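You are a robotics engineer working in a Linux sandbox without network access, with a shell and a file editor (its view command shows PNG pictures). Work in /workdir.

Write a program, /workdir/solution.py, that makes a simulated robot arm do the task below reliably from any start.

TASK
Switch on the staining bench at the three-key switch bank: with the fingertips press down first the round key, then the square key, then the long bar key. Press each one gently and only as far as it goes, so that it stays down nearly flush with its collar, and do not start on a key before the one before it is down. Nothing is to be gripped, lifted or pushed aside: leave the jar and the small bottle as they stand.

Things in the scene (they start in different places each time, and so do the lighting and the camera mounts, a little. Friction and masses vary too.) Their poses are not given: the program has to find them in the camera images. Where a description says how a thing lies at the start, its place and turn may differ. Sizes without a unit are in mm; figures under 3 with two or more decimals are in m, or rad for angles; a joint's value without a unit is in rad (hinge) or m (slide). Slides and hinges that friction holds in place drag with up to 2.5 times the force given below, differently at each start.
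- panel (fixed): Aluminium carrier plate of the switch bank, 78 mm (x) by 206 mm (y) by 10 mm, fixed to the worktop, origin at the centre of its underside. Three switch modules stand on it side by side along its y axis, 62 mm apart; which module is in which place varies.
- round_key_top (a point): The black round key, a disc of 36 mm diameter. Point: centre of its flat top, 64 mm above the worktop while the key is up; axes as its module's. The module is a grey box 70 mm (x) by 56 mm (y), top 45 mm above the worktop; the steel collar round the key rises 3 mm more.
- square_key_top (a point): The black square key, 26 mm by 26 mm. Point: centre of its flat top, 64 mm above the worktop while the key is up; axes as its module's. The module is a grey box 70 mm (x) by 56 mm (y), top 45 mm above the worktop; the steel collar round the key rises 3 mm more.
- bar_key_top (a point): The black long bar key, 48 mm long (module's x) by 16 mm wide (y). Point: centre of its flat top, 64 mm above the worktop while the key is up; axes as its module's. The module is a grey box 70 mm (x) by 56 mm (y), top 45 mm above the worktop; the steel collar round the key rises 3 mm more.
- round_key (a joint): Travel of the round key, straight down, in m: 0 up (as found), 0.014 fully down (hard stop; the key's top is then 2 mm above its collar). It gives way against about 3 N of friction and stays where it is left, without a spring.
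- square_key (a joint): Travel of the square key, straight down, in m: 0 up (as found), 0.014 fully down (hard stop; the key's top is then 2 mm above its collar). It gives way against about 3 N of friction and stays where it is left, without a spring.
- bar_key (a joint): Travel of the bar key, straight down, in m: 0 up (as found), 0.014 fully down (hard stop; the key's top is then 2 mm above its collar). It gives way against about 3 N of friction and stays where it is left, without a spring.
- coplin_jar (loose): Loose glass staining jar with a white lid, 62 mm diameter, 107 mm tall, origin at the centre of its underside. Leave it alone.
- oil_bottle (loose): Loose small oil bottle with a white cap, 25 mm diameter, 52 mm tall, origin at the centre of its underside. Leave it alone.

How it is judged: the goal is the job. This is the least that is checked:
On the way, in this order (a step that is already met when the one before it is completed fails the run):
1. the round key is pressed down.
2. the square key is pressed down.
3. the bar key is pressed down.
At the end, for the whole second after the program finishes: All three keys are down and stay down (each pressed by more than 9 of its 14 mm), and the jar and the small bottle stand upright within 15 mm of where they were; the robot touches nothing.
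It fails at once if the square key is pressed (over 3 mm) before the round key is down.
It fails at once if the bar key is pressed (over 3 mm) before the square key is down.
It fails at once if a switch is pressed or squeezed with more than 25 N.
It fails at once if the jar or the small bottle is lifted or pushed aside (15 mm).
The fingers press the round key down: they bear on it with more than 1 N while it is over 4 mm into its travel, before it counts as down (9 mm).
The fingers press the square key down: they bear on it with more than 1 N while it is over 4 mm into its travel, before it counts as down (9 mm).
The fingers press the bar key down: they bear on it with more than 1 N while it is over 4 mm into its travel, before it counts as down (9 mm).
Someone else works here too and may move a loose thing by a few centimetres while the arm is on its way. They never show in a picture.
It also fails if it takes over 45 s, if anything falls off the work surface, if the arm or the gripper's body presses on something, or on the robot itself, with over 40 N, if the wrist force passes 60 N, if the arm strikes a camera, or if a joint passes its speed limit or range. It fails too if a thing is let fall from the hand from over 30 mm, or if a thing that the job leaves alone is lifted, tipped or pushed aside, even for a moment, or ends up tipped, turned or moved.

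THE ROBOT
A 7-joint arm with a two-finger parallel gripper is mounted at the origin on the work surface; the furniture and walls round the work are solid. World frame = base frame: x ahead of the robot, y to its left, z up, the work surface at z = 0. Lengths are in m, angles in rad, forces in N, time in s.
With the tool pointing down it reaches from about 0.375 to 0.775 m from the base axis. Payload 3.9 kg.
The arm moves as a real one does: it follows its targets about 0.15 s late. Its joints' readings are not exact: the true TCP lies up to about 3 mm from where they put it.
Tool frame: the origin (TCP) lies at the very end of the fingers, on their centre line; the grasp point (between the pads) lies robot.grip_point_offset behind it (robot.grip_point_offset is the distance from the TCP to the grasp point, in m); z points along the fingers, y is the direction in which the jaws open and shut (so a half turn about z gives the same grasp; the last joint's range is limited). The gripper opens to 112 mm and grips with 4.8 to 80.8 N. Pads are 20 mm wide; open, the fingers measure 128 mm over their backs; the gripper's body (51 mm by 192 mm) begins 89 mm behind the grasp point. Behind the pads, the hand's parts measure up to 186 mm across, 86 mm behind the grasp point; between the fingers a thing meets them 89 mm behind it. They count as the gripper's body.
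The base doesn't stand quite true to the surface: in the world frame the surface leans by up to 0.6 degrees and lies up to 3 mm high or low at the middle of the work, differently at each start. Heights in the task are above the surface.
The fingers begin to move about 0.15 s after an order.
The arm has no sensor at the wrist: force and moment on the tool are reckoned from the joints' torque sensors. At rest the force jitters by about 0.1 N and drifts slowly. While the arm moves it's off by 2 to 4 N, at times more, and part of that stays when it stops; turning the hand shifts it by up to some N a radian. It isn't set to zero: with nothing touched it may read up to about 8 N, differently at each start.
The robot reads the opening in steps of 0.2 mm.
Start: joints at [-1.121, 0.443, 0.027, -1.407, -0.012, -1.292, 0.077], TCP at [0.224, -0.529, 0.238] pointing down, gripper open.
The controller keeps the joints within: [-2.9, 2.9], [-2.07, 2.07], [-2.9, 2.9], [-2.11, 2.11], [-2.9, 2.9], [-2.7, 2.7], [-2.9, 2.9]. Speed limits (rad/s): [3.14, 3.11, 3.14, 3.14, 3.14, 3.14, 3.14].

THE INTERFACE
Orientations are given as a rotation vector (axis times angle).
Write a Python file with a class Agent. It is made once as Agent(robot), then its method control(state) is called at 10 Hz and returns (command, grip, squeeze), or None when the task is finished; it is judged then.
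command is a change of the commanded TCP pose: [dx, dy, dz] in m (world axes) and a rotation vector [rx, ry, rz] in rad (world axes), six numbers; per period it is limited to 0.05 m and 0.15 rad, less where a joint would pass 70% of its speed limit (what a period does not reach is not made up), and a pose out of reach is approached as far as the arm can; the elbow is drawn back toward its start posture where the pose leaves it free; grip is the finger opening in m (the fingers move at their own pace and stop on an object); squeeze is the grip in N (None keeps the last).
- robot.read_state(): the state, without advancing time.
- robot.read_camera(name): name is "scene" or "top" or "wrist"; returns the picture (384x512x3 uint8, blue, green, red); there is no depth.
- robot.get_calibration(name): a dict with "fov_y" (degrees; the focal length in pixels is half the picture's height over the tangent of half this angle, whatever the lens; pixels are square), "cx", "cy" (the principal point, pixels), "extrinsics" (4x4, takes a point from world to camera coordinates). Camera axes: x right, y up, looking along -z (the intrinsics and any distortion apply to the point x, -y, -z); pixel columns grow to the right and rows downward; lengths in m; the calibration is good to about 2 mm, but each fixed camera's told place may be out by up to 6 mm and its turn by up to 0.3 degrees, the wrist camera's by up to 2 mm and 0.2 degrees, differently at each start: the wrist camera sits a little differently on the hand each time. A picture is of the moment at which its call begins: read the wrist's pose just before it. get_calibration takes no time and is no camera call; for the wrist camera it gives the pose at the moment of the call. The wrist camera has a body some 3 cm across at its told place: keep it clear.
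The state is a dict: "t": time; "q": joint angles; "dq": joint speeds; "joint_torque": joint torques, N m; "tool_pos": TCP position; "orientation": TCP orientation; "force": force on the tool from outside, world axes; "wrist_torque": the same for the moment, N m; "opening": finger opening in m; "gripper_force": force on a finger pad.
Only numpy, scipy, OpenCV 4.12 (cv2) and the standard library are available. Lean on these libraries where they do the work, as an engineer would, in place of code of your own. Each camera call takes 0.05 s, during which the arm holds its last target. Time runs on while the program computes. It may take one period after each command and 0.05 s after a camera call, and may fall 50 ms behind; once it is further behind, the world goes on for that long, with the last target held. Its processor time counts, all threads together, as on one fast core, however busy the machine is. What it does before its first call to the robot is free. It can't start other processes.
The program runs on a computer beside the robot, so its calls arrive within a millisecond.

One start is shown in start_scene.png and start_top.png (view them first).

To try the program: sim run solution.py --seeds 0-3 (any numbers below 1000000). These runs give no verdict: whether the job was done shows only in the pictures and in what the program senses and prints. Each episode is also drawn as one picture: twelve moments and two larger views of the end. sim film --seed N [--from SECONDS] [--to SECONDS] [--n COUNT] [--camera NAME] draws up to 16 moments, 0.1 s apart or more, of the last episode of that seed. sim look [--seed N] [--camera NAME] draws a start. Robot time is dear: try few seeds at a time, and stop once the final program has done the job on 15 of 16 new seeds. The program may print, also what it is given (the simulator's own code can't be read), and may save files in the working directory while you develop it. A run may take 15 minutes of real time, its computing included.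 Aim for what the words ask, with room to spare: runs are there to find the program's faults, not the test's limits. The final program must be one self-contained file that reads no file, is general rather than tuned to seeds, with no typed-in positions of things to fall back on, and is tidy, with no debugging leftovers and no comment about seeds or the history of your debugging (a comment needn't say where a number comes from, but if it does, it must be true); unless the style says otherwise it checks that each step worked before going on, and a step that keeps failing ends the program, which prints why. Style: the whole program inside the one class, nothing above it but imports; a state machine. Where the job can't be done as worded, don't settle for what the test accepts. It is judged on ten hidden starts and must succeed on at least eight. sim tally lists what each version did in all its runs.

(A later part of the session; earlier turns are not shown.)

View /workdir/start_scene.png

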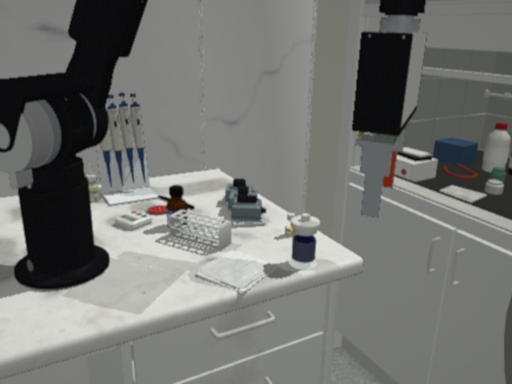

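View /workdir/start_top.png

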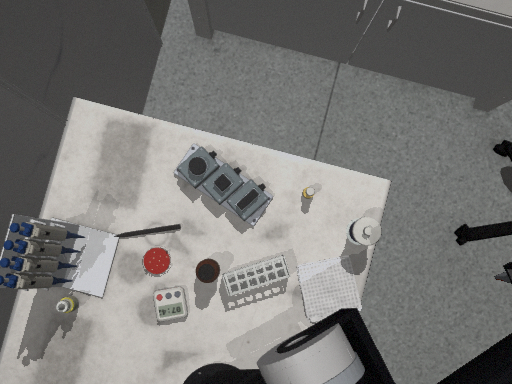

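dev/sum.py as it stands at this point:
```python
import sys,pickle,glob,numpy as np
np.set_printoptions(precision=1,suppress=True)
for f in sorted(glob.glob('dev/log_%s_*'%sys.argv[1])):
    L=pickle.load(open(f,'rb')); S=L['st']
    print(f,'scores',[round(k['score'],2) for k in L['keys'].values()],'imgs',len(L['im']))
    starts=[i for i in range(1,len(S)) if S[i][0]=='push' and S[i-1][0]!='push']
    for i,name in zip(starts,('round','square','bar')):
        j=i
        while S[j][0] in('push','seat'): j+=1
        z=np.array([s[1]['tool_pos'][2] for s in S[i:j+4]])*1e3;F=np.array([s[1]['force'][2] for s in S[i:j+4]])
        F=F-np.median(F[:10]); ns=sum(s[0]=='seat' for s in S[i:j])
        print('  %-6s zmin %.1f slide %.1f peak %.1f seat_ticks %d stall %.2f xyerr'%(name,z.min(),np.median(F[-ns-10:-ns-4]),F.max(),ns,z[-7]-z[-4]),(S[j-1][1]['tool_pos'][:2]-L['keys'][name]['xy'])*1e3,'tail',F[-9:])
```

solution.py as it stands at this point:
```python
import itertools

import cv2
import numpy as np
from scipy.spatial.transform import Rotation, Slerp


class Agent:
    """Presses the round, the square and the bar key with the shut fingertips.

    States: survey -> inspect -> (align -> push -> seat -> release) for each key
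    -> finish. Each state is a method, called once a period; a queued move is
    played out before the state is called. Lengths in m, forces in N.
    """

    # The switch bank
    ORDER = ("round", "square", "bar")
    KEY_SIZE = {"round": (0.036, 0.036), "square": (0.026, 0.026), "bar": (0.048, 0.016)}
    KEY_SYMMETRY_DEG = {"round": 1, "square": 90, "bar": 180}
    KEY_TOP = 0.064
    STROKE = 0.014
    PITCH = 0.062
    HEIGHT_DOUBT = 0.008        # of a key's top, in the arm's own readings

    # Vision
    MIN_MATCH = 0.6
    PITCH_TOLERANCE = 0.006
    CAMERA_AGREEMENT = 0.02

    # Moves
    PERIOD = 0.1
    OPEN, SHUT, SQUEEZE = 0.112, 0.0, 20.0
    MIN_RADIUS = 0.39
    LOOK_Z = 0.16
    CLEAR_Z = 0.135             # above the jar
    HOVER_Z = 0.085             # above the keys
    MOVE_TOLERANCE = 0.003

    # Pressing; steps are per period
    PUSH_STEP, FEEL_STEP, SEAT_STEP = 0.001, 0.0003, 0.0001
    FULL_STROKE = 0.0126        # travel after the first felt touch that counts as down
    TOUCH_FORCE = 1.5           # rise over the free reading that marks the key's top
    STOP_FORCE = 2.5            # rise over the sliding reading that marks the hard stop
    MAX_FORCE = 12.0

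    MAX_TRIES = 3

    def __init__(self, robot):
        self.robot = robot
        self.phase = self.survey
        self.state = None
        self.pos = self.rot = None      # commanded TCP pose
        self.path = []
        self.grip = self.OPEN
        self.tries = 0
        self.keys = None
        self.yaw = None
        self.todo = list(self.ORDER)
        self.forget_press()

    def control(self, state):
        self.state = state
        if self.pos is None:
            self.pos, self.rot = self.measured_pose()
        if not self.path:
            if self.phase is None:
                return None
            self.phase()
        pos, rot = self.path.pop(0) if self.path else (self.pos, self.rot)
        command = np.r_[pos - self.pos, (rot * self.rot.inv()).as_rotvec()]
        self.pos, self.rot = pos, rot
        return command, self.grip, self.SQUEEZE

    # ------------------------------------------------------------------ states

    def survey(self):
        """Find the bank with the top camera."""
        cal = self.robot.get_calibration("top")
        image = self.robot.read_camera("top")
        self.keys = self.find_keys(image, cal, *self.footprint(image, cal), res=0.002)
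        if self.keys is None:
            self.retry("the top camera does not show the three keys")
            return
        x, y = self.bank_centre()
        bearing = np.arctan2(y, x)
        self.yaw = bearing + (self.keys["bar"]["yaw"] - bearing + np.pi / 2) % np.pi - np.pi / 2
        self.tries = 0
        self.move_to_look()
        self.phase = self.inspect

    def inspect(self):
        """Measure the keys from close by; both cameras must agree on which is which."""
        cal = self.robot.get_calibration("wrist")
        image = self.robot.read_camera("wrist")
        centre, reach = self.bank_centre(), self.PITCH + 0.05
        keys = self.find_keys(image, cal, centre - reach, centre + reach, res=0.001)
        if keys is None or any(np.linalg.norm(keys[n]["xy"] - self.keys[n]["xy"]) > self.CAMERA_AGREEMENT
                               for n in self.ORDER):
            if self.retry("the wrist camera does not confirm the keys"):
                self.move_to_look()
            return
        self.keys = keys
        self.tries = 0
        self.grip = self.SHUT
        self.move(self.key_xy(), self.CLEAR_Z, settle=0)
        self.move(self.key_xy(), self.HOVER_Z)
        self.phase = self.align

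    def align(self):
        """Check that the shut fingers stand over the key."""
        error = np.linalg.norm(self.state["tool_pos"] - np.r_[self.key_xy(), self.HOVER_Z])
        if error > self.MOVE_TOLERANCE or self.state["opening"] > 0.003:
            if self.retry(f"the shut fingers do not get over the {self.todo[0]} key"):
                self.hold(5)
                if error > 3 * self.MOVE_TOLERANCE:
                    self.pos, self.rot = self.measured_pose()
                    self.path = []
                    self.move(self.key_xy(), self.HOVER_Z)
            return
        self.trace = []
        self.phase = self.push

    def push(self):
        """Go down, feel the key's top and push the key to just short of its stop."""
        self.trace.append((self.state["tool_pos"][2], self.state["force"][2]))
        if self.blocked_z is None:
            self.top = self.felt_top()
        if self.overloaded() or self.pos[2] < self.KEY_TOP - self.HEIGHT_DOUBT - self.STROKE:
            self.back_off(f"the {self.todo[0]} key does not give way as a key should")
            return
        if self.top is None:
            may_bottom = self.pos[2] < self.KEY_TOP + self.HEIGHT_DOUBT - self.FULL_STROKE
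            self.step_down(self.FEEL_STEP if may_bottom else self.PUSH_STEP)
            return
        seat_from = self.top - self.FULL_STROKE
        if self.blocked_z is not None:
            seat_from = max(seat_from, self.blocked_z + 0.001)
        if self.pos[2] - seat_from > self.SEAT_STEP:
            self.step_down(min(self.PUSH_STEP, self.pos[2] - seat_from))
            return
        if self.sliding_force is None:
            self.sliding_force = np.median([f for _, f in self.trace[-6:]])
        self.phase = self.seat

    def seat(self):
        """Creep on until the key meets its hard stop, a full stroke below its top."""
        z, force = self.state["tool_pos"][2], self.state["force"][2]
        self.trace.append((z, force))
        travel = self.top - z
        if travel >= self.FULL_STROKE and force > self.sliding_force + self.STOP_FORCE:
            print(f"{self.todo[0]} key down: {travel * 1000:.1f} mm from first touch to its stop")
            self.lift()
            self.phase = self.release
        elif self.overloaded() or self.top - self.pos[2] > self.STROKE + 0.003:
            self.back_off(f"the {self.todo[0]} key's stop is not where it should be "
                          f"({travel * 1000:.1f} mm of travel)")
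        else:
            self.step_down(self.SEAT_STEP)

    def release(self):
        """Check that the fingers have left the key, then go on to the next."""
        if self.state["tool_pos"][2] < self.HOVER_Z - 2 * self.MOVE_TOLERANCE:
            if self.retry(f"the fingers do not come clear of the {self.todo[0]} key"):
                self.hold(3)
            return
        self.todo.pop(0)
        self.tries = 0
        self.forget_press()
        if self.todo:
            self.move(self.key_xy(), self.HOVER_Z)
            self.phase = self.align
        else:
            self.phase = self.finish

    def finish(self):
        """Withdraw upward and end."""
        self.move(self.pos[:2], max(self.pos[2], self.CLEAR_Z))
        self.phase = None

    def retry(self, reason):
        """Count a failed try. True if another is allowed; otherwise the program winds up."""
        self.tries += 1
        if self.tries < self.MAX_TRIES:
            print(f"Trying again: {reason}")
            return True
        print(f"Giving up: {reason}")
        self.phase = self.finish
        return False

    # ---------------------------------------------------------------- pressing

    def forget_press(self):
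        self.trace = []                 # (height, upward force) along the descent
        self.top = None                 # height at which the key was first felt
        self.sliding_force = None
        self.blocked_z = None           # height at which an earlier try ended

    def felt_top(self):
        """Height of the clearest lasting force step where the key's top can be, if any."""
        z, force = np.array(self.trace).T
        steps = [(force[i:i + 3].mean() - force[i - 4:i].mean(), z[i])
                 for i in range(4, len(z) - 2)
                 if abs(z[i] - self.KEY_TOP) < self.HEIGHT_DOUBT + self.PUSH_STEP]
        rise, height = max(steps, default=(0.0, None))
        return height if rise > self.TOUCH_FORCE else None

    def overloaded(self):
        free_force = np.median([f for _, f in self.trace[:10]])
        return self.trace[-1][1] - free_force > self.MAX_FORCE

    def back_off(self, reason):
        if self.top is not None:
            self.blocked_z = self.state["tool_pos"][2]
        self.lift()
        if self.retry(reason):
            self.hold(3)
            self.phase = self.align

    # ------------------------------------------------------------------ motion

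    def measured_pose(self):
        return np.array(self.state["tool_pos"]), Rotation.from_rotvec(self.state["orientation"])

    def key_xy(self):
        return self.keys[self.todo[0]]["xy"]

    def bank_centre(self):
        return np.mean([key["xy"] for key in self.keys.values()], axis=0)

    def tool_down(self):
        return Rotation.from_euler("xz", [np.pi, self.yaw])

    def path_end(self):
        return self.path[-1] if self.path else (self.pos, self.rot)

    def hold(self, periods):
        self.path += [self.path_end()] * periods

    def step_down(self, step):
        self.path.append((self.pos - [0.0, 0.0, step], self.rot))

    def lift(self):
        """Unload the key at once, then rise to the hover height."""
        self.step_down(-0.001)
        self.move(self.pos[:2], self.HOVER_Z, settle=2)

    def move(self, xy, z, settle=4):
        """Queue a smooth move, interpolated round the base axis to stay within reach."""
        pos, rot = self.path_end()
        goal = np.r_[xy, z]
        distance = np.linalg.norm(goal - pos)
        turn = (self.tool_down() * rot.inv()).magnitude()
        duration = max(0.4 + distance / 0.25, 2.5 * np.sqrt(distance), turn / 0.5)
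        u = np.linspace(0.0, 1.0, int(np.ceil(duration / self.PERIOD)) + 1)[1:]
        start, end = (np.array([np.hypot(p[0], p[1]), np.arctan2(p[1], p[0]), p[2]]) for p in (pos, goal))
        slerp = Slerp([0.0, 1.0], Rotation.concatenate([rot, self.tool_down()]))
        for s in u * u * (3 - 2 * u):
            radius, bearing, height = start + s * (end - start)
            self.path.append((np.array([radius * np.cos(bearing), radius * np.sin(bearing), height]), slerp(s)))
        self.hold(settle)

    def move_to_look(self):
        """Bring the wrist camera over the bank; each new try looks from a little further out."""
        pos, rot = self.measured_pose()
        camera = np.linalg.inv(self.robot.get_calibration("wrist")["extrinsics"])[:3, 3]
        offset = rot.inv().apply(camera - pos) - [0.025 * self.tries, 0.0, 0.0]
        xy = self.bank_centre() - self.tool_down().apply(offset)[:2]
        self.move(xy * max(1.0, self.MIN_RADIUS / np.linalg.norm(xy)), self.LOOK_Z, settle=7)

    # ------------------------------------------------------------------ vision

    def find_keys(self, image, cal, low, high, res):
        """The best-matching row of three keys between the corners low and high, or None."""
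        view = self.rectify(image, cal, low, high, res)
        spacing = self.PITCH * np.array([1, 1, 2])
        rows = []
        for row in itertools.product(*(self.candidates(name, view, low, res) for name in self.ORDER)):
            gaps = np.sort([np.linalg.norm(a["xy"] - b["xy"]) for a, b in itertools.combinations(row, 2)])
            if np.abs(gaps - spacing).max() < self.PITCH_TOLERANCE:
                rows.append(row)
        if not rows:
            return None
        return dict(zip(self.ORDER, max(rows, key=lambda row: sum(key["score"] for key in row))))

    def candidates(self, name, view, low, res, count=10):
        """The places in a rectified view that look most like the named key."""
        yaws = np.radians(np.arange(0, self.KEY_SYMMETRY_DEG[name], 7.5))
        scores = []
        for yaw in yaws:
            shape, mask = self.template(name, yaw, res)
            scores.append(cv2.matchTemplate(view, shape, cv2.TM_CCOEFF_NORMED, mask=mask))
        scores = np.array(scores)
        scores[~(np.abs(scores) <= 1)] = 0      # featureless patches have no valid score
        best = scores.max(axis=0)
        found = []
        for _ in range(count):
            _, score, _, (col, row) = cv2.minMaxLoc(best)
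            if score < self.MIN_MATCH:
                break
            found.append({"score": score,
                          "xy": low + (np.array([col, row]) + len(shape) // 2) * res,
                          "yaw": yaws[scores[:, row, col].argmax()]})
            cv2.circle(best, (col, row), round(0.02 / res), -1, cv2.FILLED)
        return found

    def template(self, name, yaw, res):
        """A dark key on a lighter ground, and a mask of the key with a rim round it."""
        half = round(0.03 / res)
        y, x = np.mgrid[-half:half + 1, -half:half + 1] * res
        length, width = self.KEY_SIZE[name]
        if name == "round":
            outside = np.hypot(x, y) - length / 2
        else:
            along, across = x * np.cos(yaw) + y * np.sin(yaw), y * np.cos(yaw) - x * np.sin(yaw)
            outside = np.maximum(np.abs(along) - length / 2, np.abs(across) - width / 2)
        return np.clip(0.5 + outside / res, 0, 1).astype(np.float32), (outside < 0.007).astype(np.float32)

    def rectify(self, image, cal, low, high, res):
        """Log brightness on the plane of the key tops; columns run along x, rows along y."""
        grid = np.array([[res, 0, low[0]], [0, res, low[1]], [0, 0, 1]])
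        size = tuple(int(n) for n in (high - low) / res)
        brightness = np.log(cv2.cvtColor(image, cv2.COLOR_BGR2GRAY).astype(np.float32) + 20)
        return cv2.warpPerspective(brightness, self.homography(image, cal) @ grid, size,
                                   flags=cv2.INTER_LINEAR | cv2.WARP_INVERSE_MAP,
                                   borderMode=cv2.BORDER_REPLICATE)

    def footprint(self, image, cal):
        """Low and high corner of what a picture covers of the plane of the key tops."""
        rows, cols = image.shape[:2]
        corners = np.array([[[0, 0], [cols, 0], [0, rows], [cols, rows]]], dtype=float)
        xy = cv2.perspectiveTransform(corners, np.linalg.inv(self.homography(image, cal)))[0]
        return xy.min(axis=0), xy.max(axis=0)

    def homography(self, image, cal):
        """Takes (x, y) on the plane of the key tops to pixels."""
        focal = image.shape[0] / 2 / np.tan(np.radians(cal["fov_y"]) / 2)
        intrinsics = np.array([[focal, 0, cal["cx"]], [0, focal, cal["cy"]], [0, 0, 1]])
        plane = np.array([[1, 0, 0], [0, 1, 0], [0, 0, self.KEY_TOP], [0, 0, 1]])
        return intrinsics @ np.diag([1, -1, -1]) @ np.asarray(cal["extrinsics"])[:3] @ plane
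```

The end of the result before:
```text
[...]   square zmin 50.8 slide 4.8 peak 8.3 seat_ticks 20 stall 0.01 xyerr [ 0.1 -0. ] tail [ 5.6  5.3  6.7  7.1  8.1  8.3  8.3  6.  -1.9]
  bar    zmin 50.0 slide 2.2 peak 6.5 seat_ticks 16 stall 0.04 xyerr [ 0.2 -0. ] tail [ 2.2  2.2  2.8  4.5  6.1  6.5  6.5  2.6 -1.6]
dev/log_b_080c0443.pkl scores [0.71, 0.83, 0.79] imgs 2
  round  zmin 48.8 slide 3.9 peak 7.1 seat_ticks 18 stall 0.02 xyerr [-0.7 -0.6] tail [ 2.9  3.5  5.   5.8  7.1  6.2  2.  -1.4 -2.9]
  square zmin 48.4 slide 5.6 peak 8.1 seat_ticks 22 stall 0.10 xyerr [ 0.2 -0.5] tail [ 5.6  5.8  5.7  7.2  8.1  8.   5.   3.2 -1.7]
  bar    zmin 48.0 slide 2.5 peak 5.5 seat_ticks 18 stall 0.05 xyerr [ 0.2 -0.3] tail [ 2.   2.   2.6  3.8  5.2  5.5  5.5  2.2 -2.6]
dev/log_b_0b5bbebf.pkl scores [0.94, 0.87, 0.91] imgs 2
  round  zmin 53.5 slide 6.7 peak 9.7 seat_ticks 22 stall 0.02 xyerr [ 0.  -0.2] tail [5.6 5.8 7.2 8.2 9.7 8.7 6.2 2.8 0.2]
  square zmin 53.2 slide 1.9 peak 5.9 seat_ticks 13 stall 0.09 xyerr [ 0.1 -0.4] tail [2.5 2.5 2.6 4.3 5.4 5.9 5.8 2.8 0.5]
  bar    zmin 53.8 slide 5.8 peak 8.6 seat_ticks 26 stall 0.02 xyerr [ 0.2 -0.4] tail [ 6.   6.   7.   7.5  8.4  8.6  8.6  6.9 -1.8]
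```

```bash
cd /workdir; cat > dev/st.py <<'E'
import sys,pickle,glob,numpy as np,cv2
sys.path.insert(0,'.')
from solution import Agent
a=Agent(None)
T=[];N=[];W=[]
for f in sorted(glob.glob('dev/log_%s_*'%sys.argv[1])):
    L=pickle.load(open(f,'rb')); S=L['st']
    for i in [i for i in range(1,len(S)) if S[i][0]=='push' and S[i-1][0]!='push']:
        j=i
        while S[j][0]=='push': j+=1
        z=np.array([s[1]['tool_pos'][2] for s in S[i:j]])*1e3;F=np.array([s[1]['force'][2] for s in S[i:j]])
        st=[(F[k:k+3].mean()-F[k-4:k].mean(),k) for k in range(4,len(z)-2) if z[k]<73]
        r,k0=max(st);T.append(r);N.append(max([x for x,k in st if k<k0-2 or k>k0+3]))
    n,c,im=L['im'][-1]; im=im.copy()
    for nm,k in L['keys'].items():
        p=a.homography(im,c)@np.r_[k['xy'],1];p=tuple(int(round(v)) for v in p[:2]/p[2])
        cv2.circle(im,p,2,(0,0,255),-1);cv2.putText(im,'%s%.2f'%(nm[0],k['score']),(p[0]-22,p[1]+70),0,.45,(0,0,255))
    W.append(im[:240,70:440])
print('touch',np.round(sorted(T),1));print('noise',np.round(sorted(N),1))
while len(W)%4: W.append(W[0]*0)
cv2.imwrite('dev/w.png',np.vstack([np.hstack(W[i:i+4]) for i in range(0,len(W),4)]))
E
python3 dev/st.py b
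```

View /workdir/dev/w.png

View /workdir/pics/film_14_3.png

```text
touch [2.3 2.3 2.3 2.5 2.8 3.9 4.2 4.4 4.6 5.2 5.6 6. ]
noise [0.3 0.4 0.4 0.4 0.5 0.6 0.7 0.8 0.8 0.8 0.9 1. ]
```

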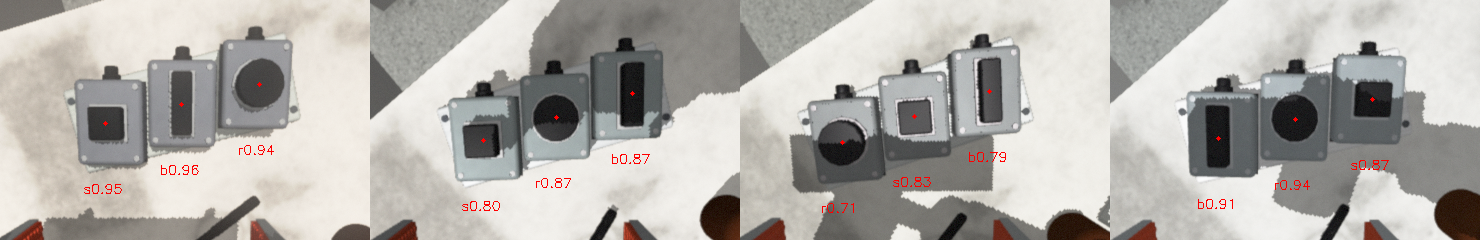

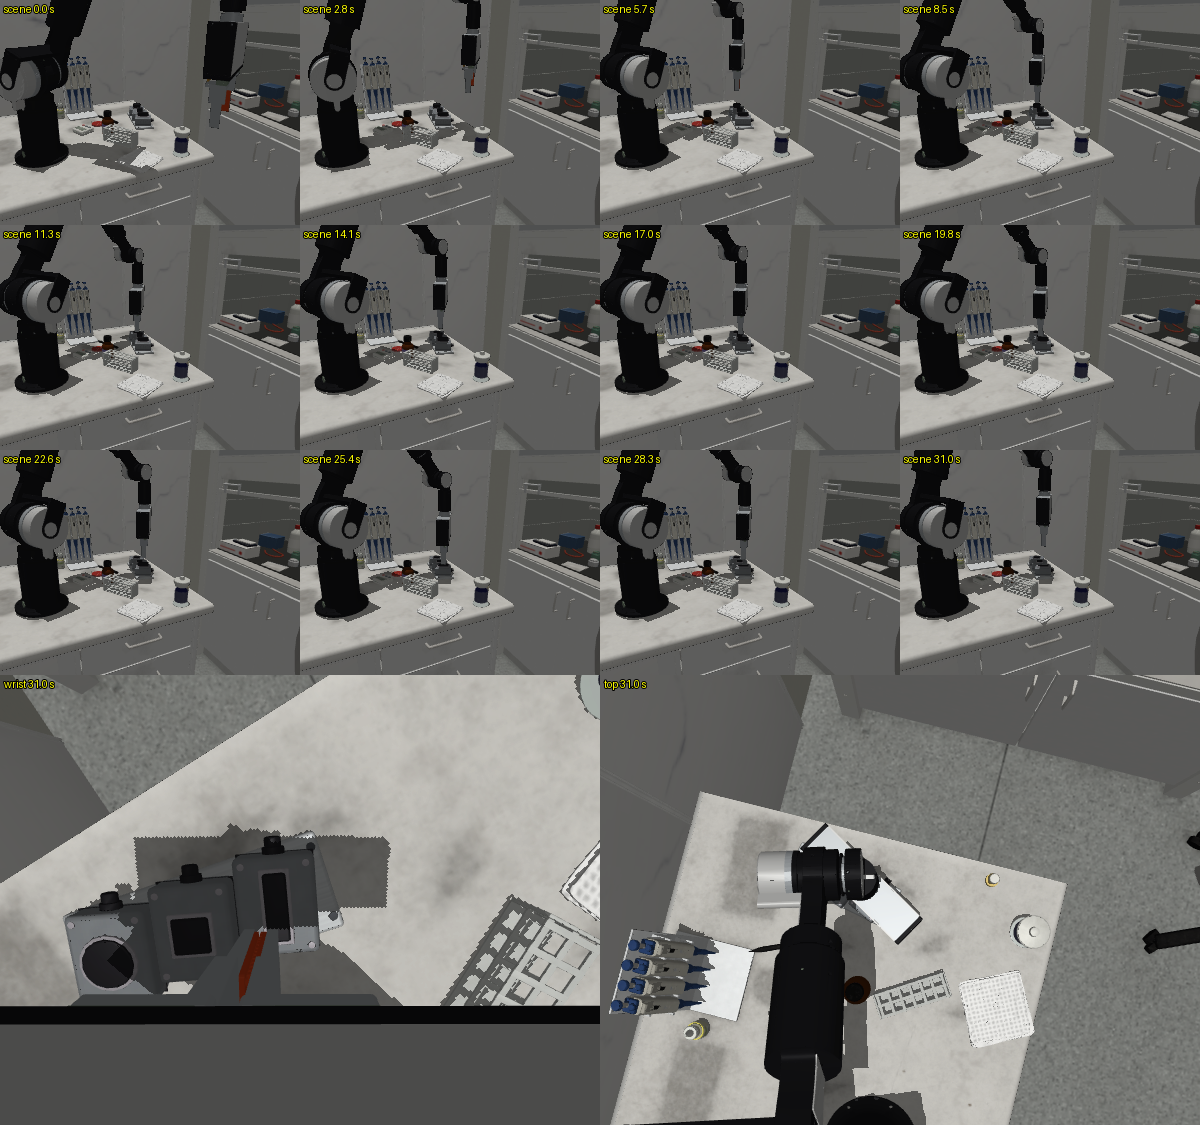

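```bash
cd /workdir; python3 - <<'E'
s=open('solution.py').read()
def rep(a,b):
    global s
    assert s.count(a)==1,a
    s=s.replace(a,b)
rep("MIN_MATCH = 0.6","MIN_MATCH = 0.5")
rep("""    FULL_STROKE = 0.0126        # travel after the first felt touch that counts as down
""","""    PUSH_TRAVEL = 0.0124        # commanded below the first felt touch before creeping
    MIN_TRAVEL = 0.0118         # a stop sooner than this after the felt touch is a jam
""")
rep("self.HEIGHT_DOUBT - self.FULL_STROKE","self.HEIGHT_DOUBT - self.PUSH_TRAVEL")
rep("self.top - self.FULL_STROKE","self.top - self.PUSH_TRAVEL")
rep("travel >= self.FULL_STROKE","travel >= self.MIN_TRAVEL")
rep("""                self.hold(5)
                if error > 3 * self.MOVE_TOLERANCE:
                    self.pos, self.rot = self.measured_pose()
                    self.path = []
                    self.move(self.key_xy(), self.HOVER_Z)
""","""                self.pos, self.rot = self.measured_pose()
                self.move(self.key_xy(), self.HOVER_Z)
""")
open('solution.py','w').write(s)
open('fault.py','w').write(s+'''
_B=Agent
class Agent(_B):
    hit=False; blind=False
    def overloaded(self):
        if not self.hit and self.top is not None and self.top-self.state["tool_pos"][2]>0.008:
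            self.hit=True; return True
        return super().overloaded()
    def find_keys(self,*a,res):
        if res<0.002 and not self.blind:
            self.blind=True; return None
        return super().find_keys(*a,res=res)
''')
E
sim run fault.py --seeds 4
```

```text
seed 4: ran (40.53 s, 1.57 s of it while the program computed)
  peaks (forces smoothed over 0.04 s; joint_speed as a share of its limit): {'wrist_N': 10.27, 'joint_speed': 0.19}
  printed:
    Trying again: the wrist camera does not confirm the keys
    Trying again: the round key does not give way as a key should
    round key down: 11.9 mm from first touch to its stop
    square key down: 13.8 mm from first touch to its stop
    bar key down: 13.8 mm from first touch to its stop
seed 4 drawn, picture: /workdir/pics/film_15_4.png
1 run
```

```bash
cd /workdir; python3 - <<'E'
s=open('solution.py').read()
tail=open('fault.py').read()[len(s):]
def rep(a,b):
    global s
    assert s.count(a)==1,a
    s=s.replace(a,b)
rep("self.top = self.felt_top()","self.top, self.friction = self.felt_touch()")
rep("""        if self.sliding_force is None:
            self.sliding_force = np.median([f for _, f in self.trace[-6:]])
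""","""        self.sliding_force = np.median([f for _, f in self.trace[-6:]])
        if self.blocked_z is not None:      # on a further try the fingers are still in the air here
            self.sliding_force += self.friction
""")
rep("""        self.sliding_force = None
""","""        self.friction = None            # rise in force at that touch
        self.sliding_force = None       # force reading while the key slides
""")
rep('''felt_top(self):
        """Height of the clearest lasting force step where the key's top can be, if any."""''','''felt_touch(self):
        """Height and size of the clearest lasting force step where the key's top can be, if any."""''')
rep("return height if rise > self.TOUCH_FORCE else None","return (height, rise) if rise > self.TOUCH_FORCE else (None, None)")
open('solution.py','w').write(s)
open('fault.py','w').write(s+tail)
E
sim run fault.py --seeds 4
```

```text
seed 4: ran (42.73 s, 1.57 s of it while the program computed)
  peaks (forces smoothed over 0.04 s; joint_speed as a share of its limit): {'wrist_N': 11.64, 'joint_speed': 0.19}
  printed:
    Trying again: the wrist camera does not confirm the keys
    Trying again: the round key does not give way as a key should
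    round key down: 13.5 mm from first touch to its stop
    square key down: 13.8 mm from first touch to its stop
    bar key down: 13.8 mm from first touch to its stop
seed 4 drawn, picture: /workdir/pics/film_16_4.png
1 run
```

```bash
cd /workdir; sim run solution.py --seeds 100-107
```

```text
seed 100: ran (31.82 s, 1.32 s of it while the program computed)
  peaks (forces smoothed over 0.04 s; joint_speed as a share of its limit): {'wrist_N': 7.79, 'joint_speed': 0.2}
  printed:
    round key down: 13.7 mm from first touch to its stop
    square key down: 13.5 mm from first touch to its stop
    bar key down: 13.9 mm from first touch to its stop
seed 101: ran (32.22 s, 1.02 s of it while the program computed)
  peaks (forces smoothed over 0.04 s; joint_speed as a share of its limit): {'wrist_N': 6.81, 'joint_speed': 0.18}
  printed:
    round key down: 13.8 mm from first touch to its stop
    square key down: 13.8 mm from first touch to its stop
    bar key down: 13.8 mm from first touch to its stop
seed 102: ran (33.01 s, 1.31 s of it while the program computed)
  peaks (forces smoothed over 0.04 s; joint_speed as a share of its limit): {'wrist_N': 9.45, 'joint_speed': 0.19}
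  printed:
    round key down: 14.0 mm from first touch to its stop
    square key down: 13.8 mm from first touch to its stop
    bar key down: 13.6 mm from first touch to its stop
seed 103: ran (32.86 s, 0.96 s of it while the program computed)
  peaks (forces smoothed over 0.04 s; joint_speed as a share of its limit): {'wrist_N': 9.2, 'joint_speed': 0.18}
  printed:
    round key down: 13.5 mm from first touch to its stop
    square key down: 14.0 mm from first touch to its stop
    bar key down: 13.9 mm from first touch to its stop
seed 104: ran (32.28 s, 0.98 s of it while the program computed)
  peaks (forces smoothed over 0.04 s; joint_speed as a share of its limit): {'wrist_N': 7.12, 'joint_speed': 0.19}
  printed:
    round key down: 14.0 mm from first touch to its stop
    square key down: 13.9 mm from first touch to its stop
    bar key down: 13.3 mm from first touch to its stop
seed 105: ran (31.57 s, 1.47 s of it while the program computed)
  peaks (forces smoothed over 0.04 s; joint_speed as a share of its limit): {'wrist_N': 9.06, 'joint_speed': 0.19}
  printed:
    round key down: 13.7 mm from first touch to its stop
    square key down: 14.0 mm from first touch to its stop
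    bar key down: 13.5 mm from first touch to its stop
seed 106: ran (31.47 s, 1.07 s of it while the program computed)
  peaks (forces smoothed over 0.04 s; joint_speed as a share of its limit): {'wrist_N': 8.04, 'joint_speed': 0.18}
  printed:
    round key down: 13.9 mm from first touch to its stop
    square key down: 13.5 mm from first touch to its stop
    bar key down: 13.5 mm from first touch to its stop
seed 107: ran (32.89 s, 1.49 s of it while the program computed)
  peaks (forces smoothed over 0.04 s; joint_speed as a share of its limit): {'wrist_N': 9.35, 'joint_speed': 0.19}
  printed:
    round key down: 13.5 mm from first touch to its stop
    square key down: 13.6 mm from first touch to its stop
    bar key down: 13.9 mm from first touch to its stop
seed 100 drawn, picture: /workdir/pics/film_24_100.png
seed 101 drawn, picture: /workdir/pics/film_24_101.png
seed 102 drawn, picture: /workdir/pics/film_24_102.png
seed 103 drawn, picture: /workdir/pics/film_24_103.png
seed 104 drawn, picture: /workdir/pics/film_24_104.png
seed 105 drawn, picture: /workdir/pics/film_24_105.png
seed 106 drawn, picture: /workdir/pics/film_24_106.png
seed 107 drawn, picture: /workdir/pics/film_24_107.png
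8 run
```

```bash
cd /workdir; sim run solution.py --seeds 108-115; python3 - <<'E'
import cv2,glob,numpy as np
for nm,rg in(('e1',range(100,108)),('e2',range(108,116))):
    o=[]
    for s in rg:
        im=cv2.imread(glob.glob(f'pics/film_*_{s}.png')[0])
        t=np.hstack([im[0:225,0:300],im[450:675,900:1200]])
        t=np.hstack([cv2.resize(t[60:200,120:260],(300,300)),cv2.resize(t[60:200,420:560],(300,300)),cv2.convertScaleAbs(im[720:1020,0:600],alpha=1.5)[:, 0:500]])
        cv2.putText(t,str(s),(5,20),0,.7,(0,255,255),2);o.append(t)
    cv2.imwrite(f'dev/{nm}.png',np.vstack([np.hstack(o[i:i+2]) for i in range(0,8,2)]))
E
```

View /workdir/dev/e1.png

View /workdir/dev/e2.png

```text
seed 108: ran (30.52 s, 1.22 s of it while the program computed)
  peaks (forces smoothed over 0.04 s; joint_speed as a share of its limit): {'wrist_N': 9.46, 'joint_speed': 0.19}
  printed:
    round key down: 13.4 mm from first touch to its stop
    square key down: 13.8 mm from first touch to its stop
    bar key down: 13.4 mm from first touch to its stop
seed 109: ran (31.68 s, 0.68 s of it while the program computed)
  peaks (forces smoothed over 0.04 s; joint_speed as a share of its limit): {'wrist_N': 9.54, 'joint_speed': 0.19}
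  printed:
    round key down: 13.9 mm from first touch to its stop
    square key down: 14.0 mm from first touch to its stop
    bar key down: 13.6 mm from first touch to its stop
seed 110: ran (31.67 s, 0.77 s of it while the program computed)
  peaks (forces smoothed over 0.04 s; joint_speed as a share of its limit): {'wrist_N': 10.17, 'joint_speed': 0.18}
  printed:
    round key down: 14.0 mm from first touch to its stop
    square key down: 13.8 mm from first touch to its stop
    bar key down: 13.6 mm from first touch to its stop
seed 111: ran (31.49 s, 1.59 s of it while the program computed)
  peaks (forces smoothed over 0.04 s; joint_speed as a share of its limit): {'wrist_N': 9.27, 'joint_speed': 0.18}
  printed:
    round key down: 13.5 mm from first touch to its stop
    square key down: 13.9 mm from first touch to its stop
    bar key down: 13.8 mm from first touch to its stop
seed 112: ran (34.3 s, 1.2 s of it while the program computed)
  peaks (forces smoothed over 0.04 s; joint_speed as a share of its limit): {'wrist_N': 8.99, 'joint_speed': 0.19}
  printed:
    round key down: 14.0 mm from first touch to its stop
    square key down: 14.0 mm from first touch to its stop
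    bar key down: 14.0 mm from first touch to its stop
seed 113: ran (30.8 s, 1.3 s of it while the program computed)
  peaks (forces smoothed over 0.04 s; joint_speed as a share of its limit): {'wrist_N': 11.24, 'joint_speed': 0.18}
  printed:
    round key down: 13.5 mm from first touch to its stop
    square key down: 13.5 mm from first touch to its stop
    bar key down: 13.4 mm from first touch to its stop
seed 114: ran (31.22 s, 1.12 s of it while the program computed)
  peaks (forces smoothed over 0.04 s; joint_speed as a share of its limit): {'wrist_N': 9.03, 'joint_speed': 0.18}
  printed:
    round key down: 13.4 mm from first touch to its stop
    square key down: 13.5 mm from first touch to its stop
    bar key down: 13.6 mm from first touch to its stop
seed 115: ran (31.94 s, 1.24 s of it while the program computed)
  peaks (forces smoothed over 0.04 s; joint_speed as a share of its limit): {'wrist_N': 9.35, 'joint_speed': 0.18}
  printed:
    round key down: 13.6 mm from first touch to its stop
    square key down: 13.4 mm from first touch to its stop
    bar key down: 14.0 mm from first touch to its stop
seed 108 drawn, picture: /workdir/pics/film_32_108.png
seed 109 drawn, picture: /workdir/pics/film_32_109.png
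seed 110 drawn, picture: /workdir/pics/film_32_110.png
seed 111 drawn, picture: /workdir/pics/film_32_111.png
seed 112 drawn, picture: /workdir/pics/film_32_112.png
seed 113 drawn, picture: /workdir/pics/film_32_113.png
seed 114 drawn, picture: /workdir/pics/film_32_114.png
seed 115 drawn, picture: /workdir/pics/film_32_115.png
8 run
```

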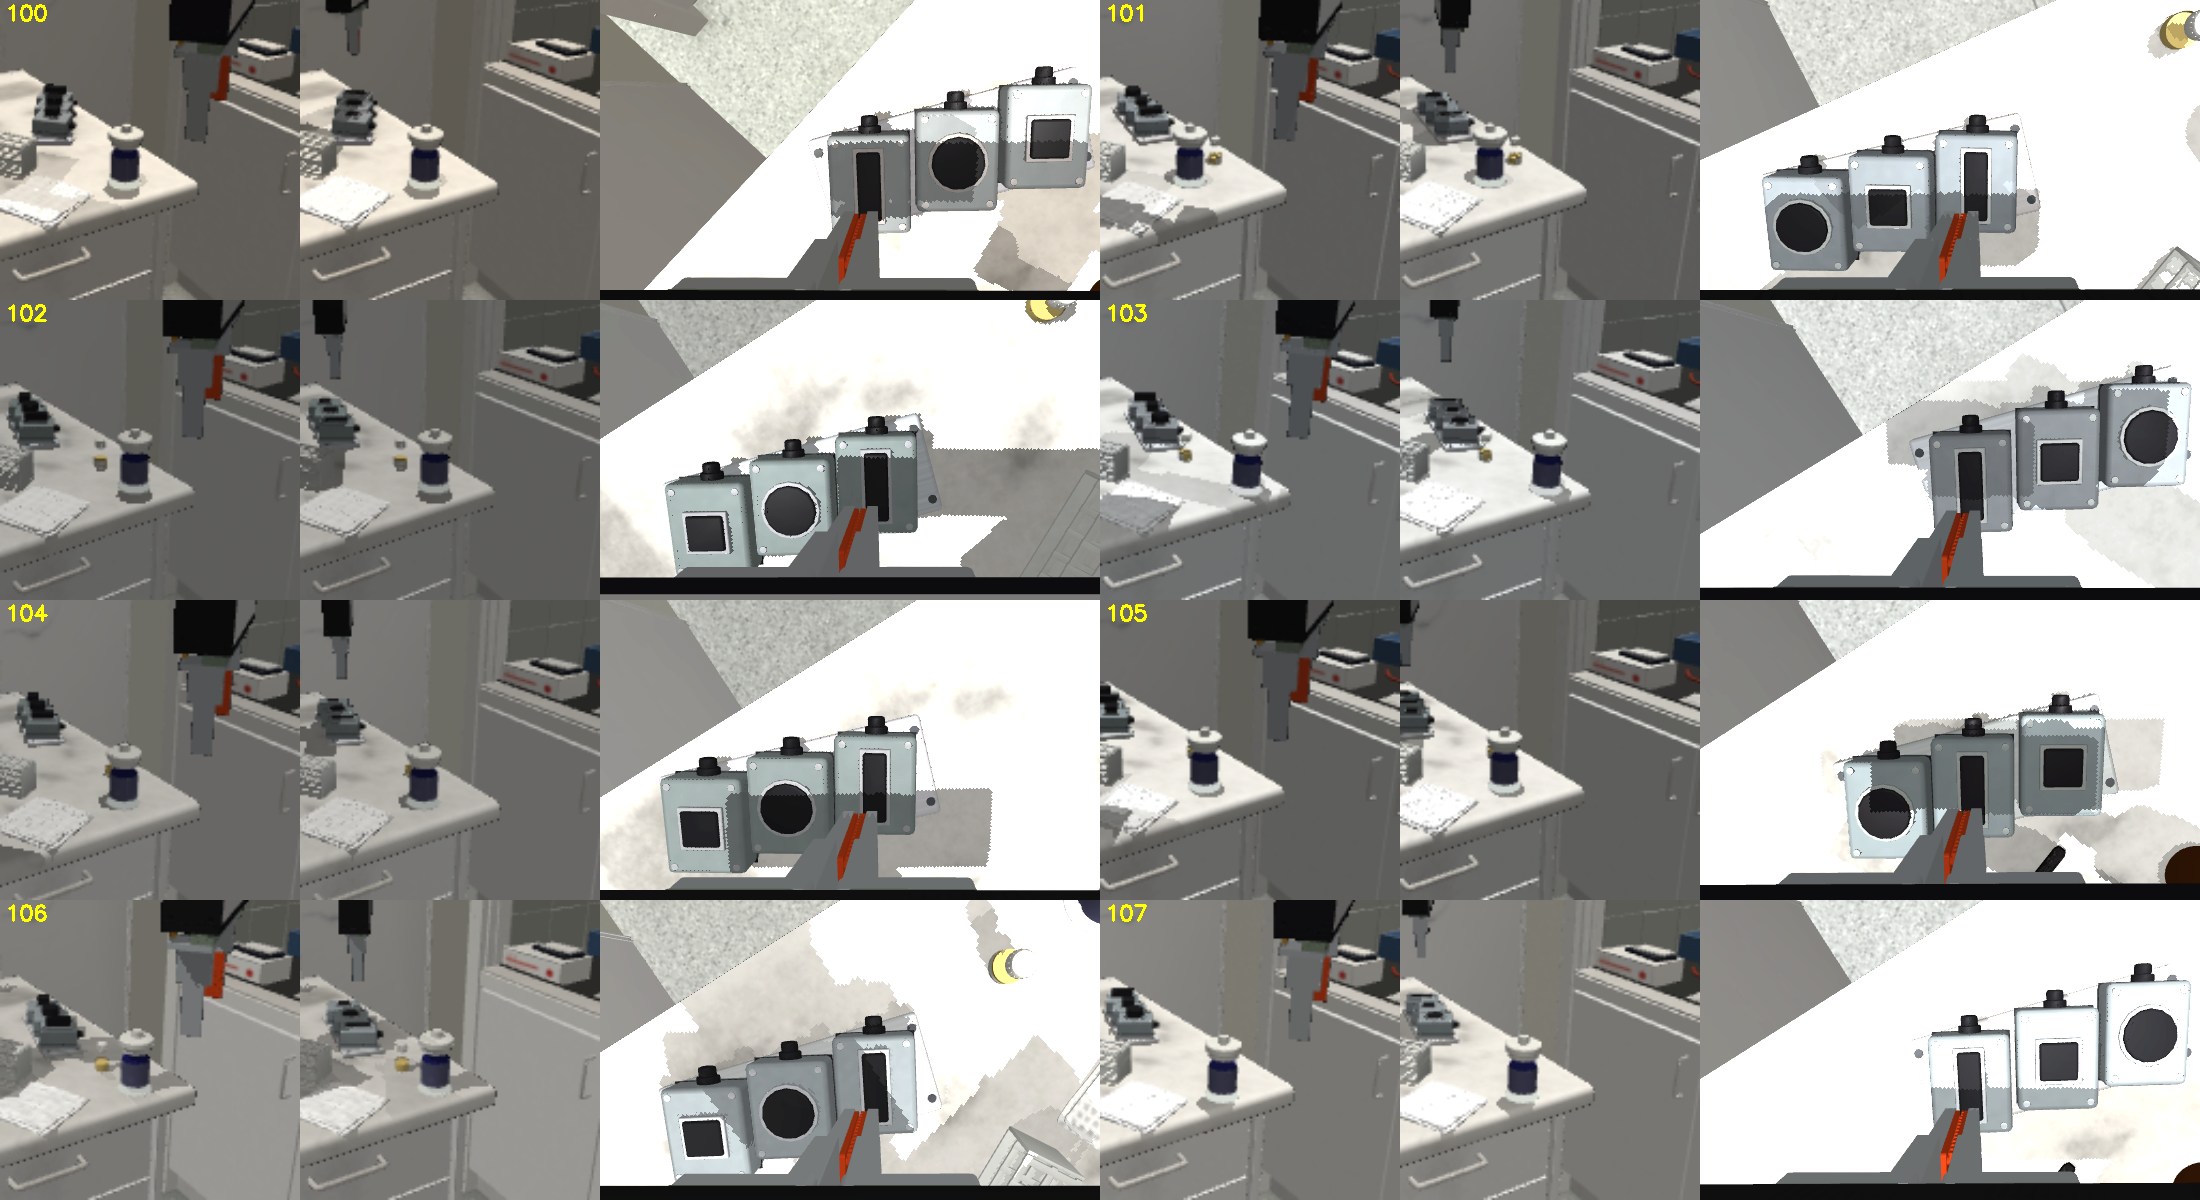

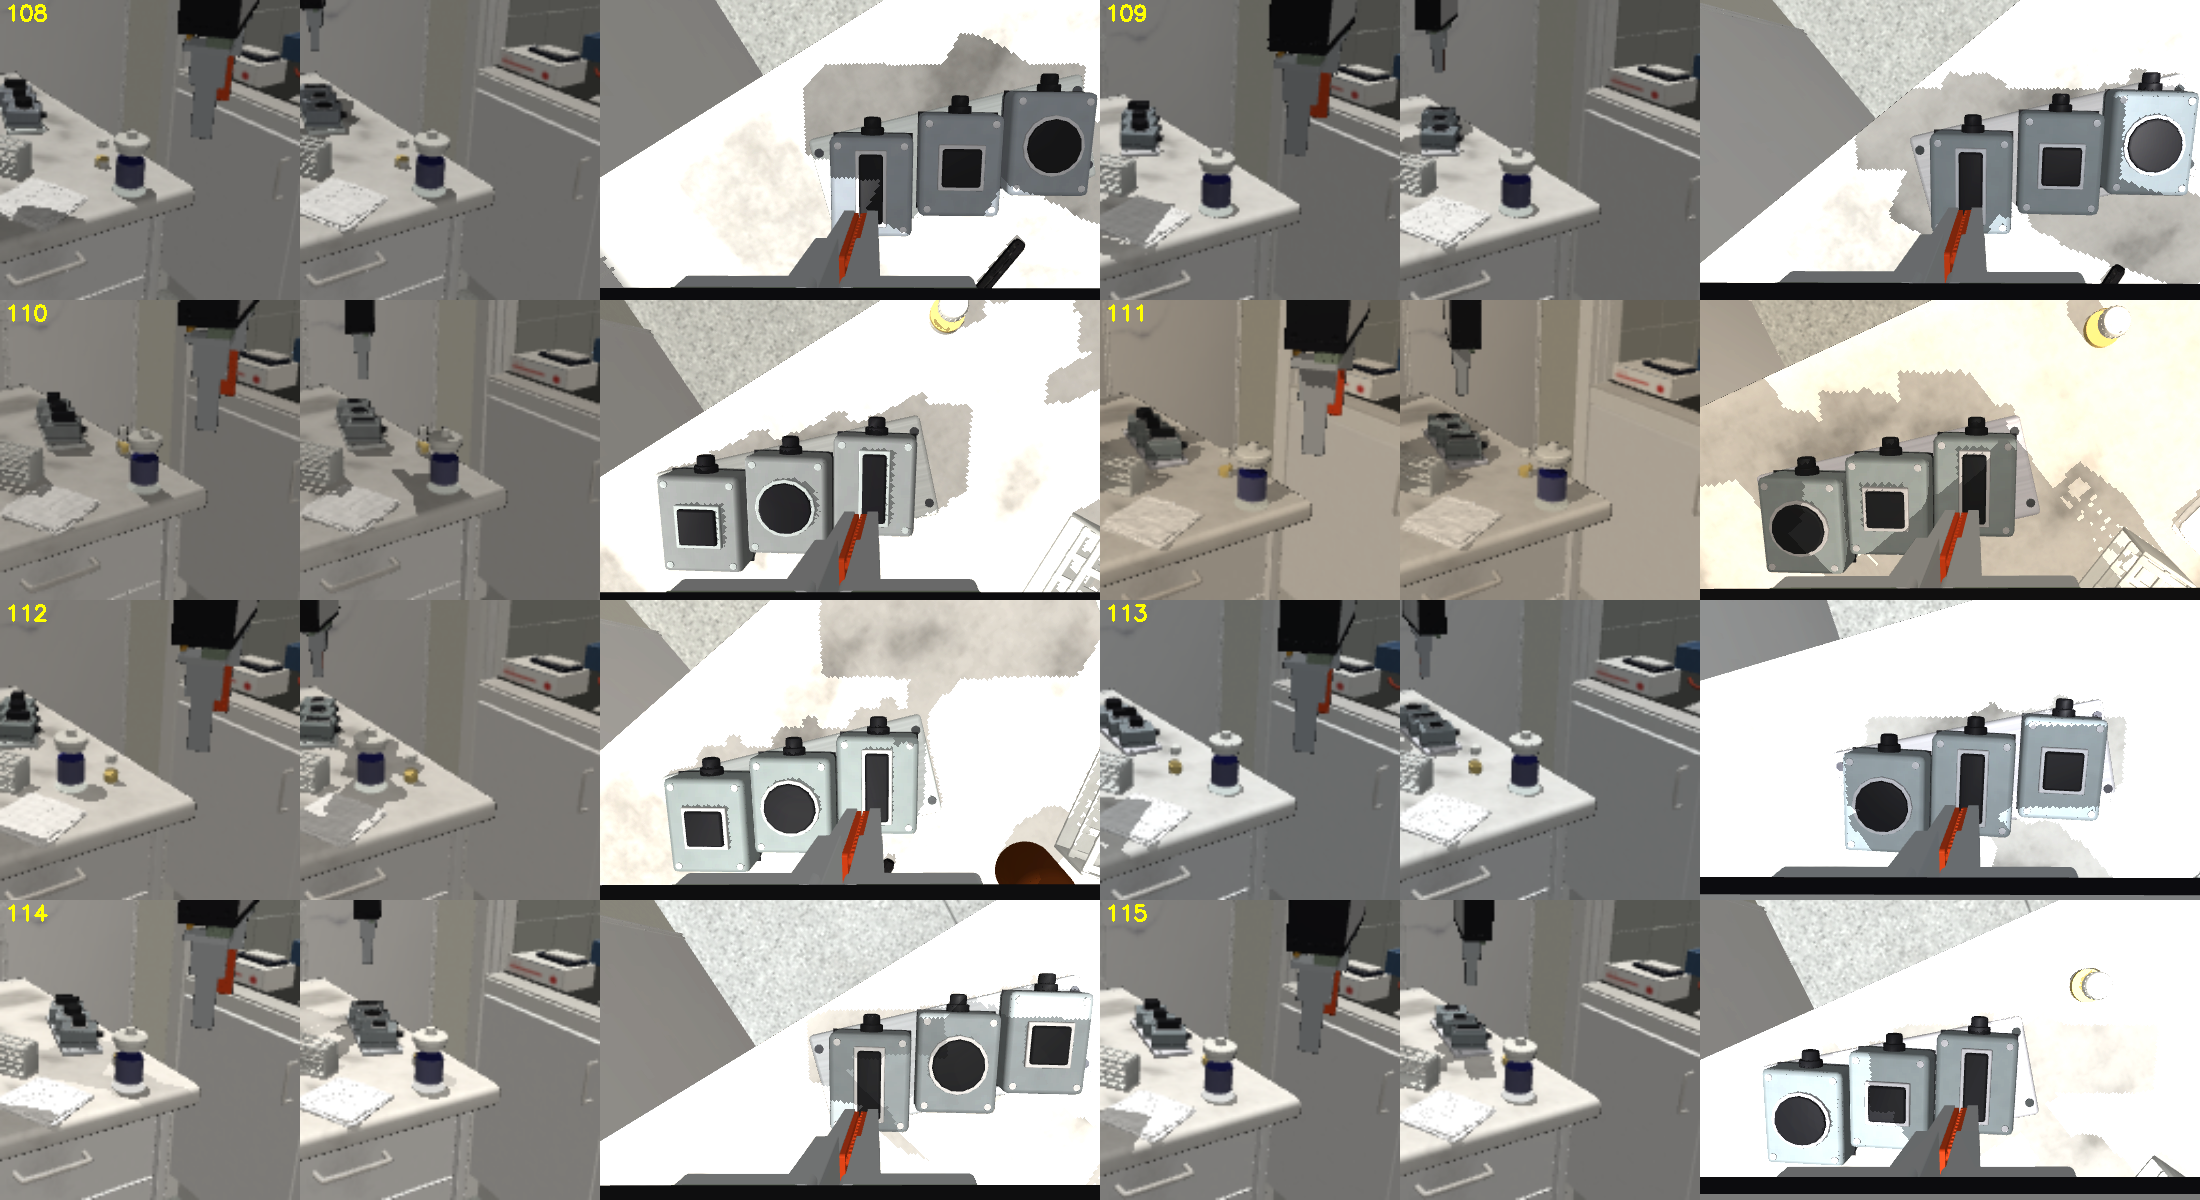

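```bash
cd /workdir; sim film --seed 112 --from 8 --to 33 --n 9 --camera wrist; sim tally; mv probe.py trial.py fault.py dev/; rm -rf __pycache__; sed -n 1,20p solution.py; grep -n -i "seed\|open(\|debug" solution.py; cp $(ls -t pics/*.png | head -1) dev/last.png
```

View /workdir/dev/last.png

```text
picture: /workdir/pics/part_0_112.png
version 1, probe.py: 8 runs, on seeds 0-7; peak wrist force 0 N, highest fall 0 mm, largest shift of a thing to be left alone 0 mm
version 2, trial.py: 2 runs, on seeds 0-1; peak wrist force 22 N, highest fall 0 mm, largest shift of a thing to be left alone 0 mm
version 3, trial.py: 4 runs, on seeds 0-3; peak wrist force 10 N, highest fall 0 mm, largest shift of a thing to be left alone 0 mm
version 4, fault.py: 1 runs, on seeds 4; peak wrist force 10 N, highest fall 0 mm, largest shift of a thing to be left alone 0 mm
version 5, fault.py: 1 runs, on seeds 4; peak wrist force 12 N, highest fall 0 mm, largest shift of a thing to be left alone 0 mm
version 6, solution.py as it stands: 16 runs, on seeds 100-115; peak wrist force 11 N, highest fall 0 mm, largest shift of a thing to be left alone 0 mm
import itertools

import cv2
import numpy as np
from scipy.spatial.transform import Rotation, Slerp


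class Agent:
    """Presses the round, the square and the bar key with the shut fingertips.

    States: survey -> inspect -> (align -> push -> seat -> release) for each key
    -> finish. Each state is a method, called once a period; a queued move is
    played out before the state is called. Lengths in m, forces in N.
    """

    # The switch bank
    ORDER = ("round", "square", "bar")
    KEY_SIZE = {"round": (0.036, 0.036), "square": (0.026, 0.026), "bar": (0.048, 0.016)}
    KEY_SYMMETRY_DEG = {"round": 1, "square": 90, "bar": 180}
    KEY_TOP = 0.064
```

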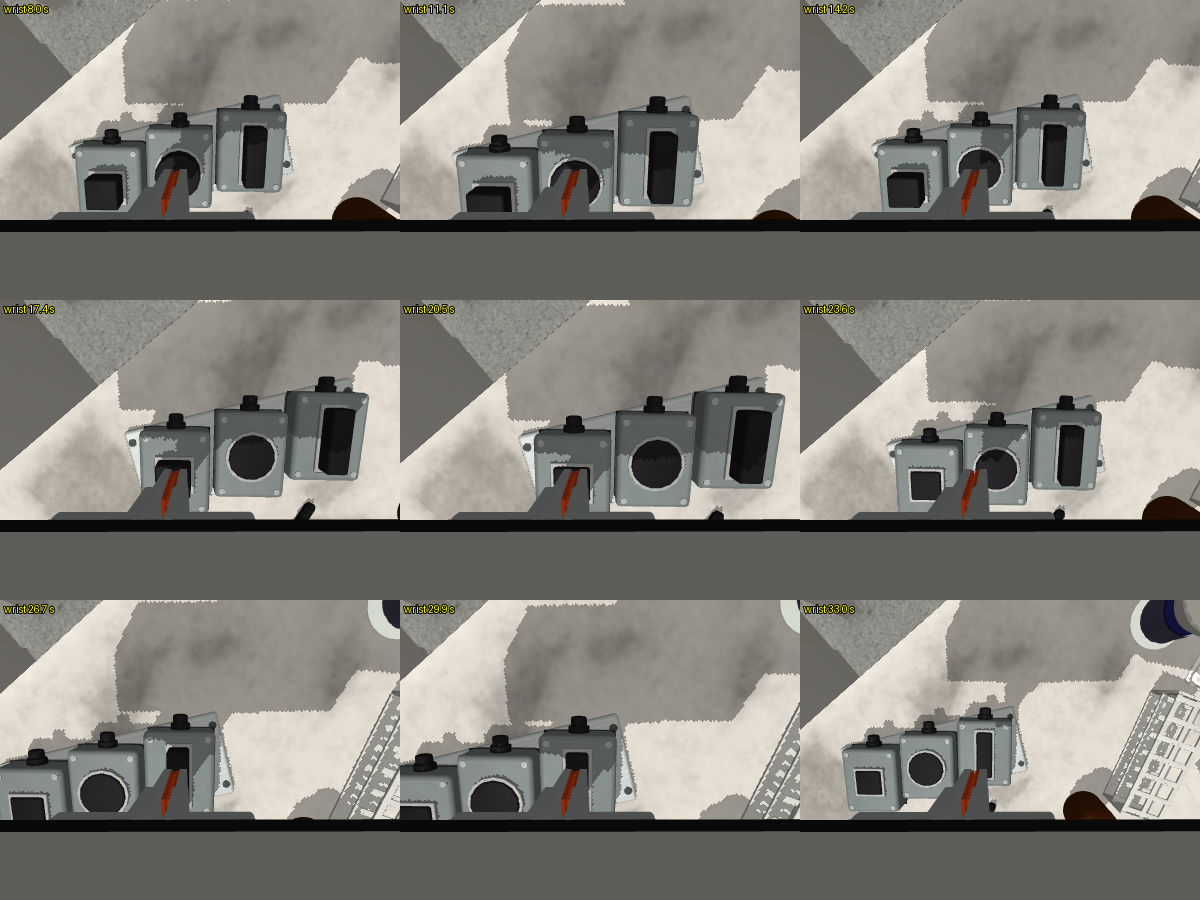

